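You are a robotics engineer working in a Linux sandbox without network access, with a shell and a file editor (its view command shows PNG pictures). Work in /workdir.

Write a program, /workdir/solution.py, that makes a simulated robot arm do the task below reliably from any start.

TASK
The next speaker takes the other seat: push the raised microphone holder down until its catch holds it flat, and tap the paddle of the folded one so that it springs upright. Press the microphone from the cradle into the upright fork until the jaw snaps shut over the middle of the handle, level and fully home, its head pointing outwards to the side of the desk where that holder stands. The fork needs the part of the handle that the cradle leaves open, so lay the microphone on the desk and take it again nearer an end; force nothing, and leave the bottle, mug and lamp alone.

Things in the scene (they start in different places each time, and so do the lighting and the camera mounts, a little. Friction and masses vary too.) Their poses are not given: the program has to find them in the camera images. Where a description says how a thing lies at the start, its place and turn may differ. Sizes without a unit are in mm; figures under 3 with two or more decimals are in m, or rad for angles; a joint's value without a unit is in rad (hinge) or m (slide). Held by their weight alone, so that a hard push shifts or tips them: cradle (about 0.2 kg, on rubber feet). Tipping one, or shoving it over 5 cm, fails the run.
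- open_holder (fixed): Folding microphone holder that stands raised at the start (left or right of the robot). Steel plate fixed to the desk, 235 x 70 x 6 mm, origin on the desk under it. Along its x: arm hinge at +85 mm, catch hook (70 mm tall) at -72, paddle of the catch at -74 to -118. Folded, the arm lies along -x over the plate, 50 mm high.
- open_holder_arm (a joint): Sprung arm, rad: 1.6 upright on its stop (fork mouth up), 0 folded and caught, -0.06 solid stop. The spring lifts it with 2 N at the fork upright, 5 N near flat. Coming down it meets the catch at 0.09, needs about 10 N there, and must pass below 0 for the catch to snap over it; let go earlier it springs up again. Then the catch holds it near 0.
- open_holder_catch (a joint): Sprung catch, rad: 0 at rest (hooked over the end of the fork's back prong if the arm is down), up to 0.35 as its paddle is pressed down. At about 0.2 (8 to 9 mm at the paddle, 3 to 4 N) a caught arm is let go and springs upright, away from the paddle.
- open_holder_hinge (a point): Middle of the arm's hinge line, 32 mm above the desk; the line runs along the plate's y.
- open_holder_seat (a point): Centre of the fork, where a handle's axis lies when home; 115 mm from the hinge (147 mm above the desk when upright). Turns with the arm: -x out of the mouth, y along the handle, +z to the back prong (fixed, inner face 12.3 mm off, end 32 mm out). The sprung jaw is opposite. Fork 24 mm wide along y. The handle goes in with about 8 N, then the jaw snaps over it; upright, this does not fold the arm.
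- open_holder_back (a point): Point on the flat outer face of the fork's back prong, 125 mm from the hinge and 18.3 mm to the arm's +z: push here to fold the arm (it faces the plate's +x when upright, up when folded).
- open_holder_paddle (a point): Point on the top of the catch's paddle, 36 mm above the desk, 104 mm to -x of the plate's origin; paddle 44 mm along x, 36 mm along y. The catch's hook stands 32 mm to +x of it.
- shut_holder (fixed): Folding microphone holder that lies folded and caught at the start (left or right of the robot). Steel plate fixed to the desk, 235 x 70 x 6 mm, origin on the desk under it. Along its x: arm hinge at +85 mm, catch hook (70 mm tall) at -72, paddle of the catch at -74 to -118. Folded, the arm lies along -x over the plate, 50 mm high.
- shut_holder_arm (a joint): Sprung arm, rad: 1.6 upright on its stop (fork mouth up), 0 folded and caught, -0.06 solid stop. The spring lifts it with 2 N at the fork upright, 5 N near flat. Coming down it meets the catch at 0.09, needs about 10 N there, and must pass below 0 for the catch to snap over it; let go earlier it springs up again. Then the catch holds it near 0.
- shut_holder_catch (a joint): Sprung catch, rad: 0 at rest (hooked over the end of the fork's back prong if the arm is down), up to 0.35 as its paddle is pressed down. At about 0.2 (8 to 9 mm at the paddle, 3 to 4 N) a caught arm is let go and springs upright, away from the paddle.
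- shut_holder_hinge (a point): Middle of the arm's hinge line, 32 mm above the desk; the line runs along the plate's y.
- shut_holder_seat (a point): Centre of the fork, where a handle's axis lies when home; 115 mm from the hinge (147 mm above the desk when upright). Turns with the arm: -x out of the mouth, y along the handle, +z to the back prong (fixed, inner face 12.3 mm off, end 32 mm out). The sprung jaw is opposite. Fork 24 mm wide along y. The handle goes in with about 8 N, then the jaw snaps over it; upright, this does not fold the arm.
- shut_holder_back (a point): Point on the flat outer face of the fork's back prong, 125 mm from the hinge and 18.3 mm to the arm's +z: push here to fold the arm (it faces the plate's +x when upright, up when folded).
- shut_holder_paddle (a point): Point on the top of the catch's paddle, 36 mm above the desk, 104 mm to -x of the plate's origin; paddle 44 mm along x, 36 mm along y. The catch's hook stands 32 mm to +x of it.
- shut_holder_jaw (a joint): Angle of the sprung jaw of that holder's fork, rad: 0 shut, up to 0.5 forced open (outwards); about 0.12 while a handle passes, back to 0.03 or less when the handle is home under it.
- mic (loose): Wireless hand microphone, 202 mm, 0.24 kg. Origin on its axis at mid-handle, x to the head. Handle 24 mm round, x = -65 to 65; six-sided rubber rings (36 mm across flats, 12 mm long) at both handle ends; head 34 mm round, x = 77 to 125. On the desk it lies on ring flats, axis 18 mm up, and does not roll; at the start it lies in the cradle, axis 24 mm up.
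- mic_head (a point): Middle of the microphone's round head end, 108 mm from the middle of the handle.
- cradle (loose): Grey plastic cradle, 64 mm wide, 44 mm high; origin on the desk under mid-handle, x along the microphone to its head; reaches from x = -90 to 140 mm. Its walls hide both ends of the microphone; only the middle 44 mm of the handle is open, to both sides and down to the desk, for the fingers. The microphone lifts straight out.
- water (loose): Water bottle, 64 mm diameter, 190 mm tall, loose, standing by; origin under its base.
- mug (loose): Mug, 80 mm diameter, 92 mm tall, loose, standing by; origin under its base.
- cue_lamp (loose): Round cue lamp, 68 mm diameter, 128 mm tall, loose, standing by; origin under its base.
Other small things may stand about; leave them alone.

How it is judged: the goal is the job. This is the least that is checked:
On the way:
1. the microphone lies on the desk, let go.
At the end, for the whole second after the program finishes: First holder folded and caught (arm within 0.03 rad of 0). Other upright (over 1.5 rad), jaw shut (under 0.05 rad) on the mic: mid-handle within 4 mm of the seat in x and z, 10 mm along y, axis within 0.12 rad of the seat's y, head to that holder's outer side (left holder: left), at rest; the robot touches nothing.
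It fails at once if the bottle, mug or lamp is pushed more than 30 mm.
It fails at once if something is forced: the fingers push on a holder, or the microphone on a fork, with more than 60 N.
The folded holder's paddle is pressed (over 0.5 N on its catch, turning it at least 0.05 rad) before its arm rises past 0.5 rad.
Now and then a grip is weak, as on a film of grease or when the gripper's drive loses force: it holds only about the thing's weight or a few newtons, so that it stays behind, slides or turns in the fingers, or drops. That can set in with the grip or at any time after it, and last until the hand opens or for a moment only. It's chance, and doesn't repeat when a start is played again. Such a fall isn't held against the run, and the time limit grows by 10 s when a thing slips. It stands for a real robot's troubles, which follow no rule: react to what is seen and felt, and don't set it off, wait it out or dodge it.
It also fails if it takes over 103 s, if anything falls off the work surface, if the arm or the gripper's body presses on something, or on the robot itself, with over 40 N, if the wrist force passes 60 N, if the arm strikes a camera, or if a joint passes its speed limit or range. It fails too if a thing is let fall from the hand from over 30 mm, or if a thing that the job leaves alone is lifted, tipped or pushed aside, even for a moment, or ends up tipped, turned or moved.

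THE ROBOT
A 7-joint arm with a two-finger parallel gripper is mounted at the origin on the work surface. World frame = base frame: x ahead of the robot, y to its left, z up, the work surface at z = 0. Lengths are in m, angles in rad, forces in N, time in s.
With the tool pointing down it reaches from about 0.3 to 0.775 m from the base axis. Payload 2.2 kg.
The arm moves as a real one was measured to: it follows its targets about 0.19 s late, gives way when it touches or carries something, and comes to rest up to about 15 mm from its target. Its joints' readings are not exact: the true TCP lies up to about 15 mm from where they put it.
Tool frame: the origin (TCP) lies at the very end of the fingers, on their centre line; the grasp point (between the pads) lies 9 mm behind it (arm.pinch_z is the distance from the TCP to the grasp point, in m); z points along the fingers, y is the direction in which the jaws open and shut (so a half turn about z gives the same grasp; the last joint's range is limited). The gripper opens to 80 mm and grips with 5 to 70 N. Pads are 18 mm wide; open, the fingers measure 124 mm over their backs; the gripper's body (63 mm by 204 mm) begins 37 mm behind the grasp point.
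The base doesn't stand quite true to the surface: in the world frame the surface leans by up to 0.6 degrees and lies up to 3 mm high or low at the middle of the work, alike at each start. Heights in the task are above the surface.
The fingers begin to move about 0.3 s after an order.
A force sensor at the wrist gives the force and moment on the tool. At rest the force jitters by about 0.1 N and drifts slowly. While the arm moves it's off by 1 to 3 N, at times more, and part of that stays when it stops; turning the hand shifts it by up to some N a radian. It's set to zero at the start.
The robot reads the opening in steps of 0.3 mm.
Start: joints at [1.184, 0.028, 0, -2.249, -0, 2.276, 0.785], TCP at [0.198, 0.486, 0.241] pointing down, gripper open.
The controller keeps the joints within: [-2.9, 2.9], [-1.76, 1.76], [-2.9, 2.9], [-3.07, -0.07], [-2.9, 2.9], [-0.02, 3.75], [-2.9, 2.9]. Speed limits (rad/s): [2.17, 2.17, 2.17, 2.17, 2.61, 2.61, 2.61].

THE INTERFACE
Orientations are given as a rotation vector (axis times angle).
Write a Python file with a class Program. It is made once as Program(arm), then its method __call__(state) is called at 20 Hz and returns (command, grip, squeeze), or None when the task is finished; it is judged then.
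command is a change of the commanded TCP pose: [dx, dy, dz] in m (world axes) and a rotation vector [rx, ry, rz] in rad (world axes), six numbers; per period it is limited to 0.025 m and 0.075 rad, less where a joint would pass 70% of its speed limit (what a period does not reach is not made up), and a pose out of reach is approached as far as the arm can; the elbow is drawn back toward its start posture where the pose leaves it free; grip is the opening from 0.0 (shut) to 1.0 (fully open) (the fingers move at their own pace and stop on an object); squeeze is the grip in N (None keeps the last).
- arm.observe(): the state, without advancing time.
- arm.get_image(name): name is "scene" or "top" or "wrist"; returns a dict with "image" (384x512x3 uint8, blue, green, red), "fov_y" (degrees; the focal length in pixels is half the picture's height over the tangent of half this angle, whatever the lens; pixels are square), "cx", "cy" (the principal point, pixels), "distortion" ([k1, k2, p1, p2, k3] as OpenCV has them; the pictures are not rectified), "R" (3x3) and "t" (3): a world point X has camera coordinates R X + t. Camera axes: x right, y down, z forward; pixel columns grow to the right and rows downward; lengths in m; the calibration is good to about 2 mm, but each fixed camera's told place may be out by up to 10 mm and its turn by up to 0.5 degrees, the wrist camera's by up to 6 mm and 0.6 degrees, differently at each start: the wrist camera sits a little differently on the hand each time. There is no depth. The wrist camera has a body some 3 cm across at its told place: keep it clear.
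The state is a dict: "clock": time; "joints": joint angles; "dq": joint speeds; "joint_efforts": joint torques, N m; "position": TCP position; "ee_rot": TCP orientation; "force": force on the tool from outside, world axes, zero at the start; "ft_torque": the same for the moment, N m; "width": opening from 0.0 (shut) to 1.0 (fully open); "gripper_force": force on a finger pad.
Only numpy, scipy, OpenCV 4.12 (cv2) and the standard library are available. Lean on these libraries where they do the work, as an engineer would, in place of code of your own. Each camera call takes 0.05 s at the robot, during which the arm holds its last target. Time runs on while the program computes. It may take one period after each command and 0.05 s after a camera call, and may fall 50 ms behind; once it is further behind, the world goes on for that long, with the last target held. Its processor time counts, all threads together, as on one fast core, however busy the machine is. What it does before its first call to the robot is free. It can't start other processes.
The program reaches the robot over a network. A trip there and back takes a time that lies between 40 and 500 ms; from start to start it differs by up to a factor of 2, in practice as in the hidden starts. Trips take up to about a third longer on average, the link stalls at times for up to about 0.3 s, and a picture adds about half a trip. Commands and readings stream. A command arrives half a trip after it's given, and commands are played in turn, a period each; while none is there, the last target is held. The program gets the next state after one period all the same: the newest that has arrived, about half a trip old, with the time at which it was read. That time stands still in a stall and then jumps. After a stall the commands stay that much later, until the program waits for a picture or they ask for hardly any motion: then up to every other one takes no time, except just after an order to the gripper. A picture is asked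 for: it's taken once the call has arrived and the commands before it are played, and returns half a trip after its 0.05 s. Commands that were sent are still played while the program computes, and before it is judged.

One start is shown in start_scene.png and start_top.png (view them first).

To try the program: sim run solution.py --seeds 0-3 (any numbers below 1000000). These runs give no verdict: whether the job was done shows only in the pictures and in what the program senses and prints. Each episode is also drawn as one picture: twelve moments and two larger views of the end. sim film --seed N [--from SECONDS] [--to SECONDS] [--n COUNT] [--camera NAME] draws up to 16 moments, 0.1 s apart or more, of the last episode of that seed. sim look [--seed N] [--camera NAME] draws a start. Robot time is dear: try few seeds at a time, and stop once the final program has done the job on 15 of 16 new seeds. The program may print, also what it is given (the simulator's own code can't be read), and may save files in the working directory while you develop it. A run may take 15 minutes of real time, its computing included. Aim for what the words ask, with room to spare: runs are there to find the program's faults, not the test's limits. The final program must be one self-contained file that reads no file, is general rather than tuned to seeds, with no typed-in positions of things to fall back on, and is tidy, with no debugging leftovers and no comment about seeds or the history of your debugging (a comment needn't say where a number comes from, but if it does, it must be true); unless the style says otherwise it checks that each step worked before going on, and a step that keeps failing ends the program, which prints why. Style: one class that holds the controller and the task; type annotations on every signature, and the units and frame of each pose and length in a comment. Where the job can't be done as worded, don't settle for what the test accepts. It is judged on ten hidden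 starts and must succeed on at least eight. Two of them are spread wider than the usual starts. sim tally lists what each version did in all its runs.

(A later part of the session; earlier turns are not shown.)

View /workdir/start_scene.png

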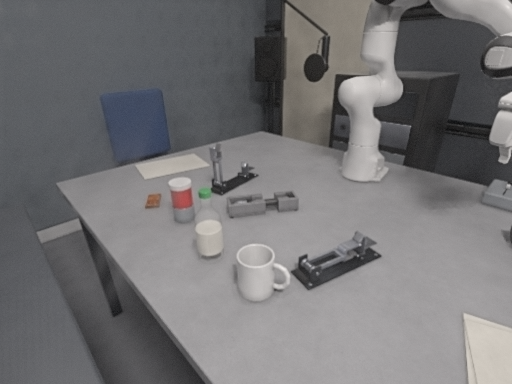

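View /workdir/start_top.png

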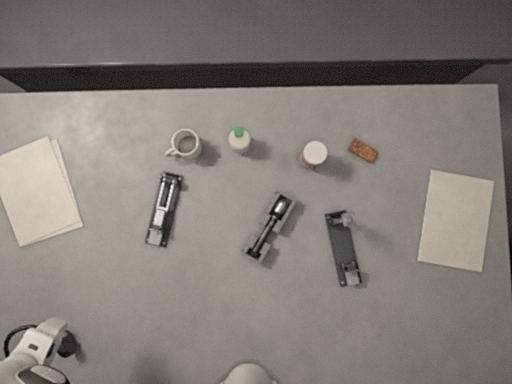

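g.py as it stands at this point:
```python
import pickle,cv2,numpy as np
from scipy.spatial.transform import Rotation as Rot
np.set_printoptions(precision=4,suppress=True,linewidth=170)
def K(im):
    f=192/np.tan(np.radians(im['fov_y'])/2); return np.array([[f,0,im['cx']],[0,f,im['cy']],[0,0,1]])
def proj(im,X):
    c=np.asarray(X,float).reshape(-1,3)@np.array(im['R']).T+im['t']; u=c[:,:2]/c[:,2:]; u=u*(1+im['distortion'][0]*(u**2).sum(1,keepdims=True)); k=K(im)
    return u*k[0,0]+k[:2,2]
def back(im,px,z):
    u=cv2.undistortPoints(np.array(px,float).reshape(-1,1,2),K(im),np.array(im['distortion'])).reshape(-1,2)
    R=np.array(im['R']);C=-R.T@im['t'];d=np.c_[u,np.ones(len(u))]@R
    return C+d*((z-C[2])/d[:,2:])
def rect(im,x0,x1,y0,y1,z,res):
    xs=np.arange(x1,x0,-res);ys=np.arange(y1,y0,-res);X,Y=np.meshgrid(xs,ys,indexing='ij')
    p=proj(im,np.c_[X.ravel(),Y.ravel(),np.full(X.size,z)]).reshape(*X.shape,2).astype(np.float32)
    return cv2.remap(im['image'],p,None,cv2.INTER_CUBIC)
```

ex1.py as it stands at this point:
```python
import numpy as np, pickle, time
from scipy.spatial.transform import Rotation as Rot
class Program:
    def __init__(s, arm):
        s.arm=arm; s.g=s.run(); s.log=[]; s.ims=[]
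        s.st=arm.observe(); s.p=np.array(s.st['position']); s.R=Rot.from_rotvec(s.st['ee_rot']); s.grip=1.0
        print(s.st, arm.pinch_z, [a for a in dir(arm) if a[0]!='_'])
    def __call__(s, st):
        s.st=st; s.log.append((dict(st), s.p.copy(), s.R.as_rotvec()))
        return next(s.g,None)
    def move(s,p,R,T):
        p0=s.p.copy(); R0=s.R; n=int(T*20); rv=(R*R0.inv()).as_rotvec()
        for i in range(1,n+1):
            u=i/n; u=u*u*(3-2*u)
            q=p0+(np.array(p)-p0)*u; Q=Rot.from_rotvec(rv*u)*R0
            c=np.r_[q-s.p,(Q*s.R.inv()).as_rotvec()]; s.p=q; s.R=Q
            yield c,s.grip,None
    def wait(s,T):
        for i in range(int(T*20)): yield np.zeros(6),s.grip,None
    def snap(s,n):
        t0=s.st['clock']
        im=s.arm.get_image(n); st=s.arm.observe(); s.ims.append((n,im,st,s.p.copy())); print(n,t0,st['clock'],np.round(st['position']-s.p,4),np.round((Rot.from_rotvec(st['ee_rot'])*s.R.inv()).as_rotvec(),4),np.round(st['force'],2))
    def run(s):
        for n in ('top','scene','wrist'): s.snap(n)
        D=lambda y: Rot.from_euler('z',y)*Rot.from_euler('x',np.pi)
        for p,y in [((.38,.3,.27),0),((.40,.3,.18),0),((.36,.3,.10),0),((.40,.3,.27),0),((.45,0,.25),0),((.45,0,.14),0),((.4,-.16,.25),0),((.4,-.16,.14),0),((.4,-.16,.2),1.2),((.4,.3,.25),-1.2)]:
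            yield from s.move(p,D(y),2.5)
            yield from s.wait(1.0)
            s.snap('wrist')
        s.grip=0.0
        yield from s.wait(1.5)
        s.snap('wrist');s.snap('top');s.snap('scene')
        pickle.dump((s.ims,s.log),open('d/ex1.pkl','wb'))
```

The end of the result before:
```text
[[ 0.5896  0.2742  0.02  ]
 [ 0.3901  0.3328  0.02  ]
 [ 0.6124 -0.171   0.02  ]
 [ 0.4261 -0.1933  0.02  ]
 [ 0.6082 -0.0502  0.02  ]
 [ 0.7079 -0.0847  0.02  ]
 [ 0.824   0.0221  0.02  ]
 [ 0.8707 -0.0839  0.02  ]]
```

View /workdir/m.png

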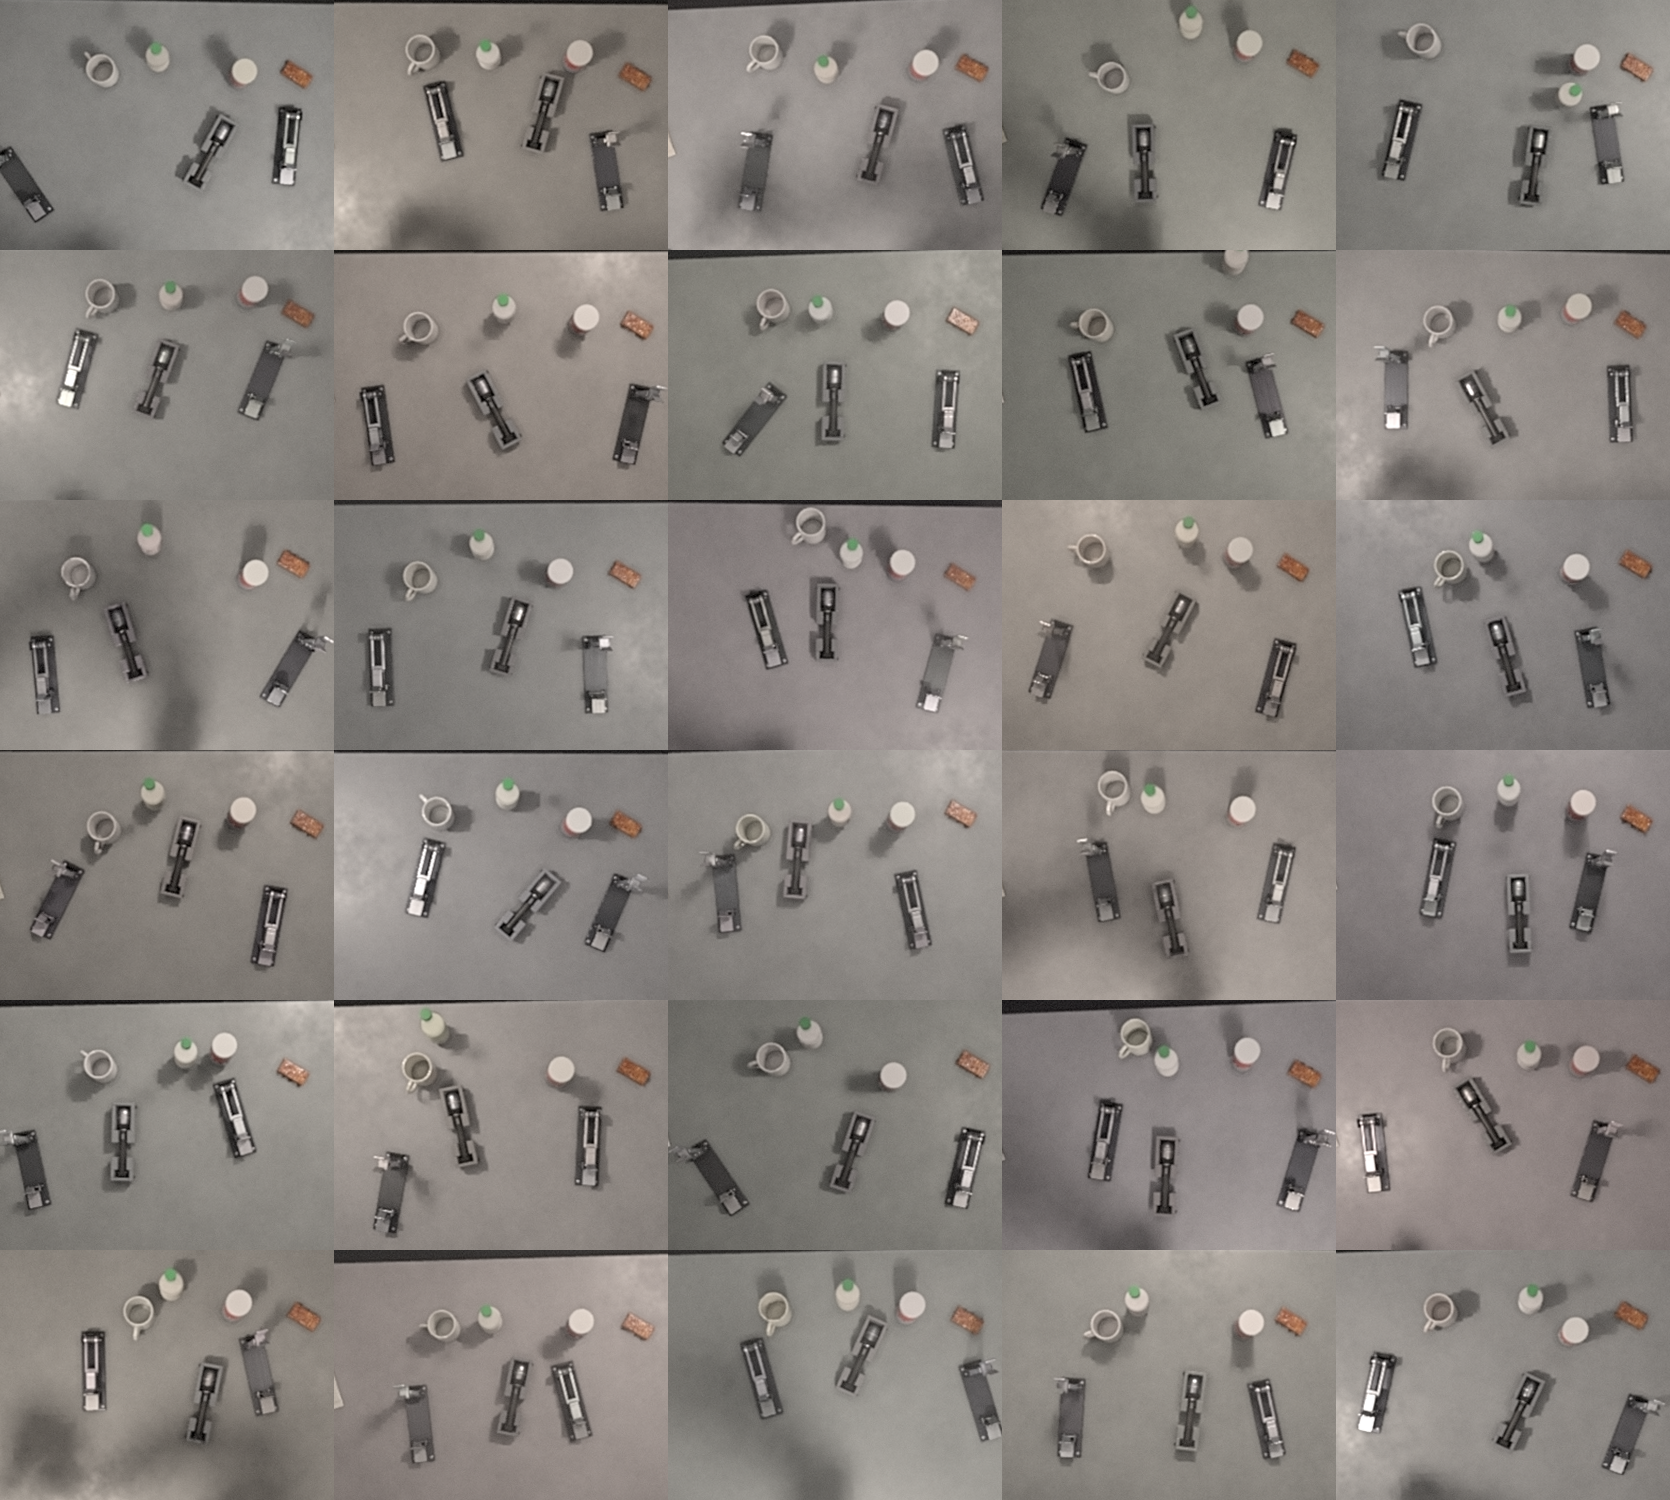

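```bash
cd /workdir; python3 -c "import matplotlib" ; cat > plot.py <<'E'
import cv2,numpy as np
def plot(t,panels,fn,W=1500,H=220,marks=()):
    out=[];cols=[(0,0,220),(0,150,0),(220,0,0),(0,140,200),(160,0,160),(90,90,90)]
    t=np.array(t)
    for name,Y in panels:
        Y=np.array(Y,float).reshape(len(t),-1);im=np.full((H,W,3),255,np.uint8);lo,hi=np.nanmin(Y),np.nanmax(Y)+1e-9
        fx=lambda a:(60+(a-t[0])/(t[-1]-t[0])*(W-70)); fy=lambda a:(H-15-(a-lo)/(hi-lo)*(H-30))
        st=10**np.floor(np.log10((hi-lo)/2)); st*= 1 if (hi-lo)/st<8 else 2
        for v in np.arange(np.ceil(lo/st)*st,hi,st):
            cv2.line(im,(60,int(fy(v))),(W,int(fy(v))),(225,225,225));cv2.putText(im,'%.4g'%round(v,6),(2,int(fy(v))+4),0,.4,(0,0,0))
        ts=max(1,int((t[-1]-t[0])/25))
        for v in np.arange(np.ceil(t[0]),t[-1],ts):
            cv2.line(im,(int(fx(v)),0),(int(fx(v)),H),(225,225,225));cv2.putText(im,'%d'%v,(int(fx(v)),H-2),0,.4,(0,0,0))
        for k in range(Y.shape[1]): cv2.polylines(im,[np.c_[fx(t),fy(Y[:,k])].astype(np.int32)],False,cols[k%6],1,cv2.LINE_AA)
        cv2.putText(im,name,(70,14),0,.5,(0,0,0));out.append(im)
    cv2.imwrite(fn,np.vstack(out))
E
python3 -c "
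from g import *;from plot import plot
ims,log=pickle.load(open('d/ex1.pkl','rb'))
t=[l[0]['clock'] for l in log]
P=np.array([l[0]['position'] for l in log]);C=np.array([l[1] for l in log])
e=np.array([(Rot.from_rotvec(l[0]['ee_rot'])*Rot.from_rotvec(l[2]).inv()).as_rotvec() for l in log])
d=6;Cd=np.r_[np.repeat(C[:1],d,0),C[:-d]];Rd=[log[max(i-d,0)][2] for i in range(len(log))]
e=np.array([(Rot.from_rotvec(l[0]['ee_rot'])*Rot.from_rotvec(r).inv()).as_rotvec() for l,r in zip(log,Rd)])
plot(t,[('p',np.c_[P,C]),('err delayed mm',(P-Cd)*1e3),('rot',e),('F',[l[0]['force'] for l in log]),('T',[l[0]['ft_torque'] for l in log]),('w',[l[0]['width'] for l in log])],'m.png')
"
```

View /workdir/m.png

```text
Traceback (most recent call last):
  File "<string>", line 1, in <module>
    import matplotlib
ModuleNotFoundError: No module named 'matplotlib'
```

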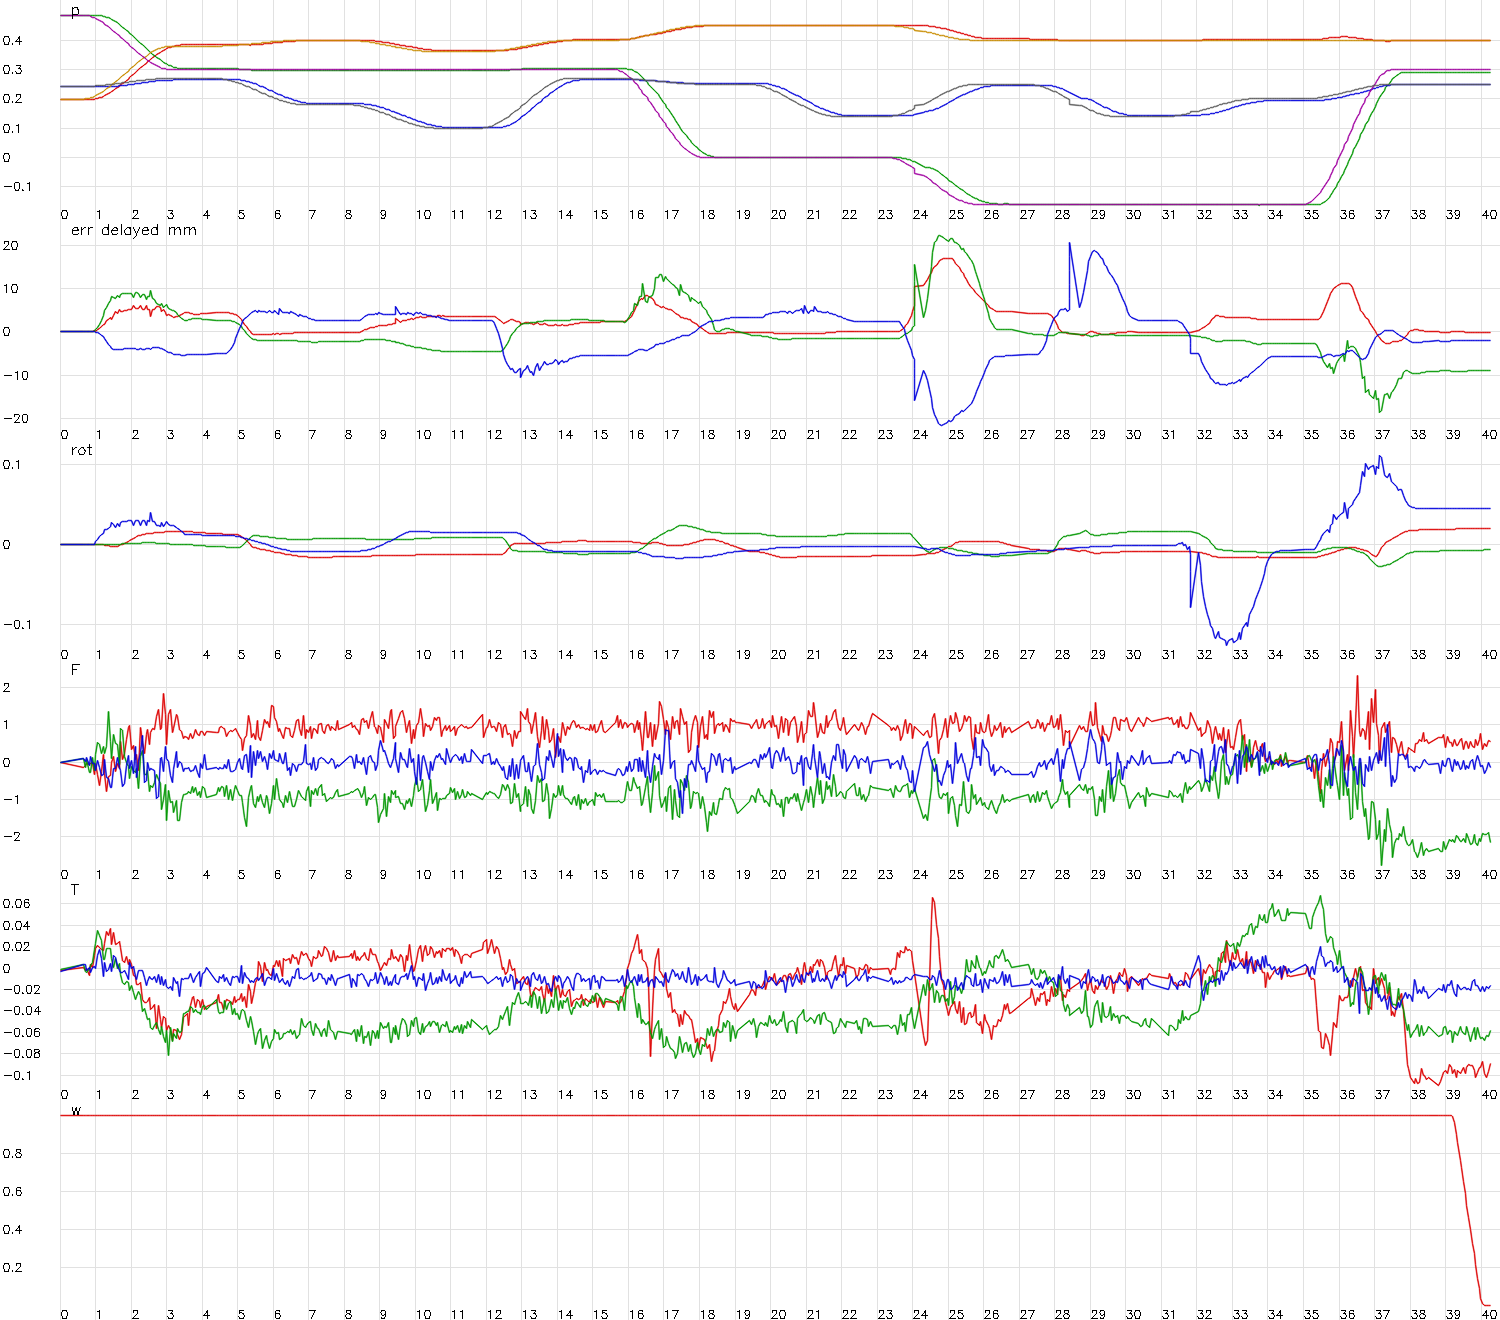

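```bash
cd /workdir; python3 - <<'E'
s=open('ex1.py').read()
i=s.index('    def run(s)')
s=s[:i]+'''    def run(s):
        for n in ('top','scene','wrist'): s.snap(n)
        D=lambda y,pitch=0: Rot.from_euler('z',y)*Rot.from_euler('y',pitch)*Rot.from_euler('x',np.pi)
        def look(X,d,y,pitch=0):
            R=D(y,pitch); ax=R.apply([-.328,0,.945]); return np.array(X)-d*ax-R.apply([.07,-.012,-.0915]),R
        L=[look((.49,.30,0),.42,-.28),look((.575,.278,.15),.19,-.28),look((.575,.278,.15),.19,1.29),look((.575,.278,.13),.22,1.29,-.0),
           look((.575,.278,.13),.24,1.29,.6),look((.575,.278,.13),.24,1.29,-.9),look((.49,.3,.0),.38,1.29),
           look((.62,-.055,.02),.36,-.33),look((.61,-.05,.02),.2,-.33),look((.52,-.182,.0),.4,.12),look((.48,-.186,.03),.19,.12),look((.48,-.186,.03),.2,-1.45,.5)]
        for p,R in L:
            print(p)
            yield from s.move(p,R,max(1.5,1.3*(R*s.R.inv()).magnitude(),np.linalg.norm(p-s.p)/.2))
            yield from s.wait(.7)
            s.snap('wrist')
        s.grip=0.0
        yield from s.wait(1.5)
        s.snap('wrist')
        pickle.dump((s.ims,s.log),open('d/ex2.pkl','wb'))
'''
open('ex2.py','w').write(s)
E
sim run ex2.py --seeds 0 | tail -32; python3 -c "
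from g import *
ims,log=pickle.load(open('d/ex2.pkl','rb'))
w=[im['image'] for n,im,_,_ in ims if n=='wrist'][1:]
cv2.imwrite('m.png',np.vstack([np.hstack(w[i:i+3]) for i in (0,3,6,9)]))"
```

View /workdir/m.png

```text
            0.00482911,  0.0004826 ]), 'joint_efforts': array([  0.38873899, -28.95889566,   0.48260554,  20.62860948,
             0.46150487,   2.19606637,  -0.05377168]), 'position': array([0.19881903, 0.4863005 , 0.24198072]), 'ee_rot': array([-2.60736403e+00, -1.75085729e+00, -2.23138003e-03]), 'force': array([0., 0., 0.]), 'ft_torque': array([-0.00190081, -0.00122952, -0.00285913]), 'gripper_force': 0.0, 'width': 0.9994285714285716} 0.0088 ['PlanningError', 'get_image', 'observe', 'pinch_z']
    top 0.0 0.175 [0. 0. 0.] [ 0. -0.  0.] [0.01 0.08 0.1 ]
    scene 0.0 0.3917 [ 0.  0. -0.] [ 0. -0.  0.] [0.03 0.01 0.  ]
    wrist 0.0 0.6083 [ 0. -0. -0.] [ 0.  0. -0.] [0.11 0.04 0.24]
    [0.55180485 0.26974148 0.3054    ]
    wrist 3.3667 3.5917 [-0.0001 -0.0029 -0.0015] [ 0.0012 -0.0174  0.0172] [ 0.8  -1.16 -0.06]
    [0.56430283 0.26858975 0.23805   ]
    wrist 5.8 6.025 [-0.001  -0.0016  0.0018] [-0.0023  0.0162  0.0075] [ 1.09 -1.25  0.02]
    [0.58440173 0.26729534 0.23805   ]
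    wrist 8.7417 8.975 [-0.0045 -0.0016  0.0013] [ 0.0046  0.0034 -0.013 ] [-0.28 -0.25  0.07]
    [0.5871286  0.27674995 0.2464    ]
    wrist 11.1667 11.4333 [-0.0005 -0.0027  0.0002] [ 0.0031 -0.019  -0.0031] [-0.32  0.34 -0.03]
    [0.6096954  0.35499369 0.23674423]
    wrist 13.6333 13.8667 [-0.0001 -0.0097  0.0005] [ 0.0259 -0.0228 -0.0076] [-0.4  -0.14 -0.61]
    [0.55866172 0.17804943 0.22093444]
    wrist 16.5167 16.8167 [ 0.0059 -0.0013 -0.0042] [-0.037   0.0091 -0.0022] [-0.18 -0.13  0.79]
    [0.51667191 0.34917458 0.2676    ]
    wrist 19.025 19.2583 [-0.0007 -0.0025 -0.0002] [ 0.0105 -0.0055  0.0086] [-0.22  0.18 -0.1 ]
    [ 0.6615972 -0.0819325  0.2687   ]
    wrist 22.15 22.6333 [-0.0013 -0.0016 -0.0008] [ 0.003  -0.0044  0.0142] [ 0.91 -1.35 -0.2 ]
    [ 0.6019489  -0.05992672  0.1175    ]
    wrist 24.825 25.2583 [ 0.0001 -0.0014  0.0024] [0.0119 0.026  0.0095] [ 0.81 -1.26  0.01]
    [ 0.58219644 -0.18658732  0.2865    ]
    wrist 27.4583 27.8417 [ 0.0036 -0.0002 -0.003 ] [-0.0006 -0.0059 -0.0126] [ 1.05 -0.79 -0.23]
    [ 0.47381178 -0.19883309  0.11805   ]
    wrist 30.05 30.5 [ 0.0006 -0.0001  0.0017] [ 0.0046  0.0239 -0.0141] [ 1.11 -0.66  0.08]
    [ 0.47325492 -0.23001617  0.11767377]
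    wrist 33.3 33.6833 [-0.003  -0.0004  0.0002] [-0.0002 -0.0073  0.0117] [ 0.2  -2.12 -0.71]
    wrist 35.175 35.4167 [-0.0021  0.0016  0.0018] [ 0.0154 -0.0109  0.0043] [ 0.05 -2.23 -0.68]
seed 0 drawn, picture: /workdir/pics/film_2_0.png
1 run
```

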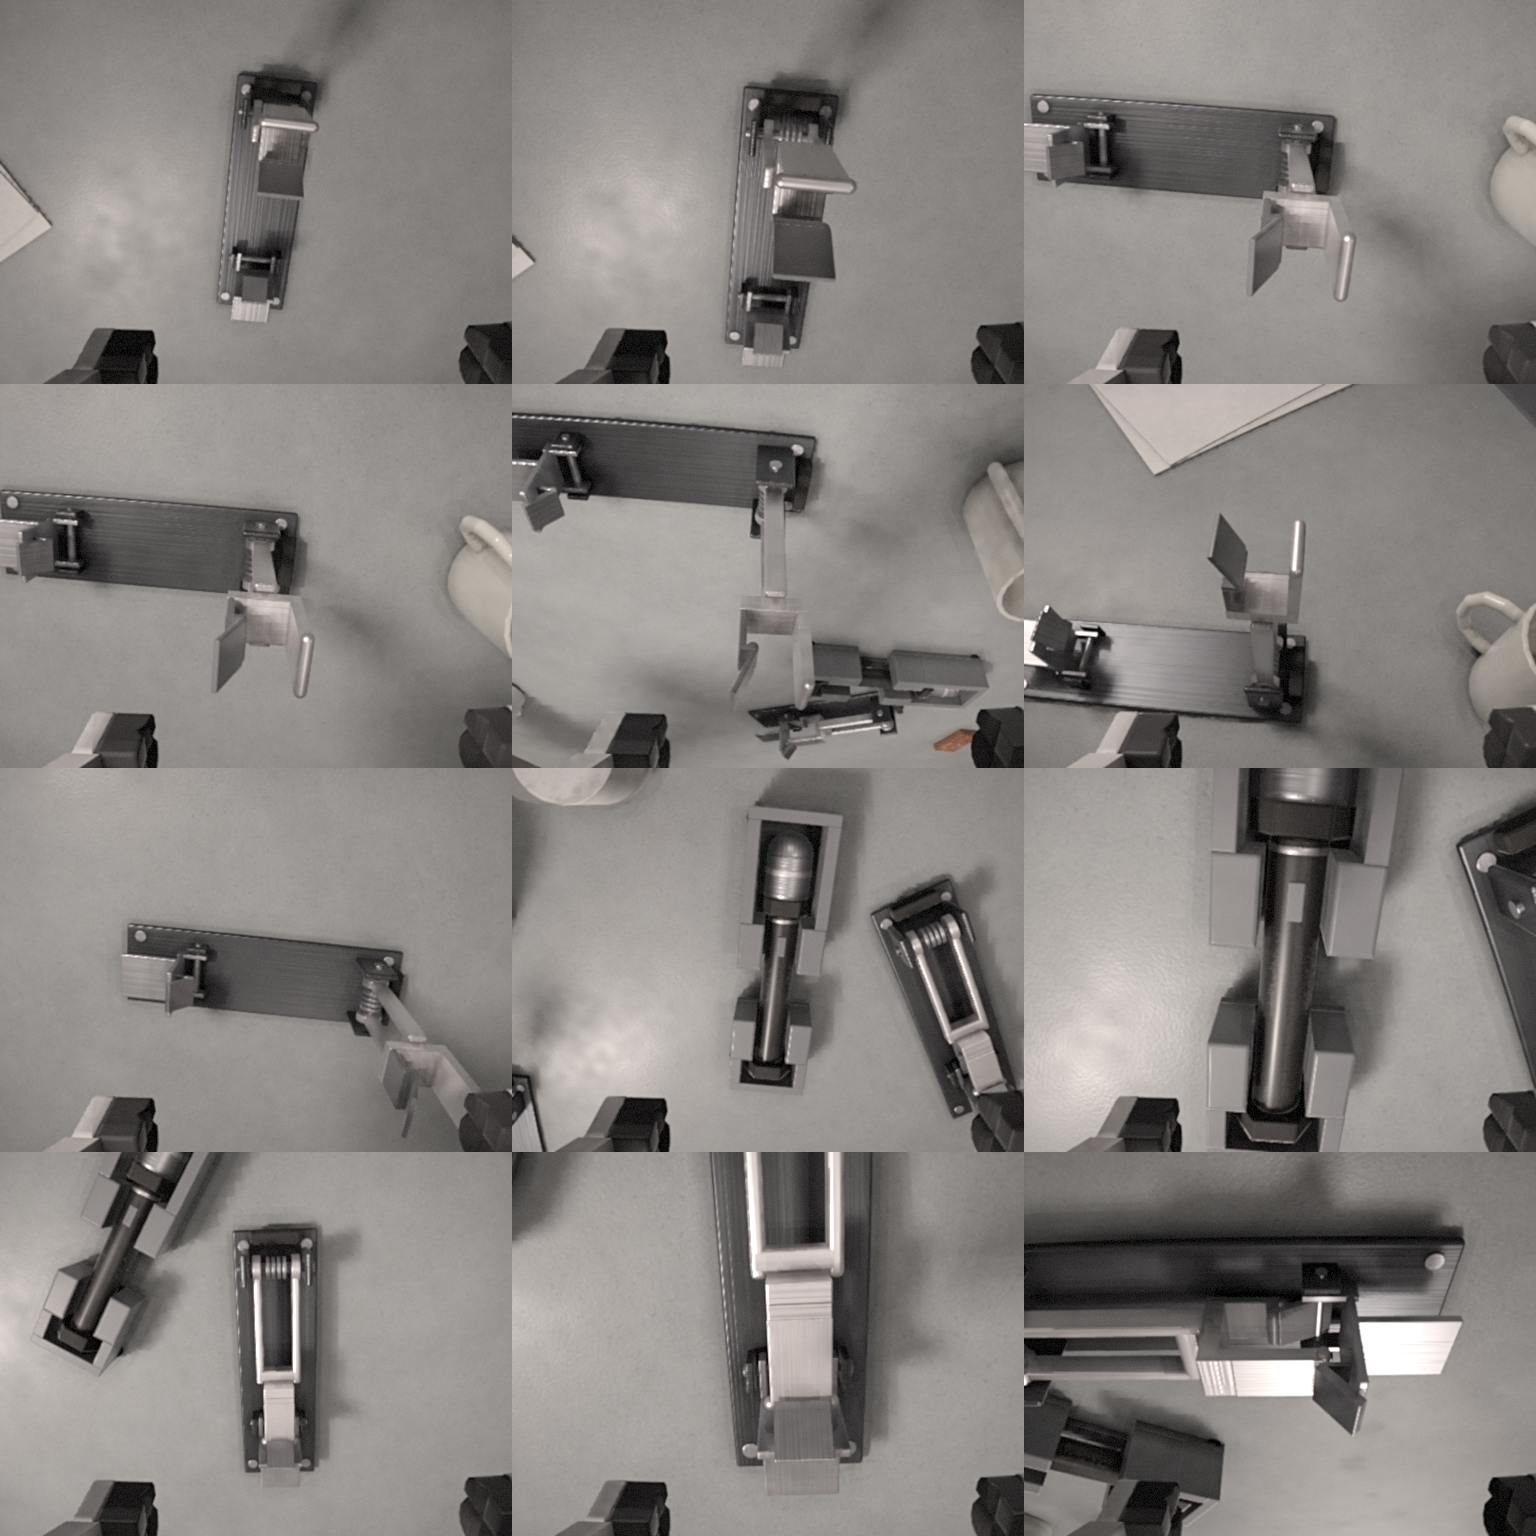

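```bash
cd /workdir; cat > z.py <<'E'
from g import *
def zoom(img,x0,y0,w,h,k=4):
    c=cv2.resize(img[y0:y0+h,x0:x0+w],None,fx=k,fy=k,interpolation=cv2.INTER_CUBIC)
    c=(255*(c/255.)**.7).astype(np.uint8)
    for x in range(-(-x0//20)*20,x0+w,20):
        X=int((x-x0+.5)*k);cv2.line(c,(X,0),(X,8),(0,255,255));cv2.putText(c,str(x),(X-12,20),0,.4,(0,255,255))
        for y in range(-(-y0//20)*20,y0+h,20): cv2.circle(c,(X,int((y-y0+.5)*k)),1,(0,0,255),-1)
    for y in range(-(-y0//20)*20,y0+h,20):
        Y=int((y-y0+.5)*k);cv2.putText(c,str(y),(0,Y+4),0,.4,(0,255,255))
    return c
E
python3 -c "
from z import *
ims,log=pickle.load(open('d/ex2.pkl','rb'))
w=[im['image'] for n,im,_,_ in ims if n=='wrist'][1:]
cv2.imwrite('m.png',np.vstack([zoom(w[11],112,60,400,240),zoom(w[6],112,140,400,240)]))
i1,_=pickle.load(open('d/ex1.pkl','rb'));v=[im['image'] for n,im,_,_ in i1 if n=='wrist']
cv2.imwrite('m2.png',np.vstack([zoom(a,0,304,512,80,3) for a in (v[-1],v[-2],w[-1],w[0],w[11],cv2.imread('pics/look_9.png'))]))"
```

View /workdir/m.png

View /workdir/m2.png

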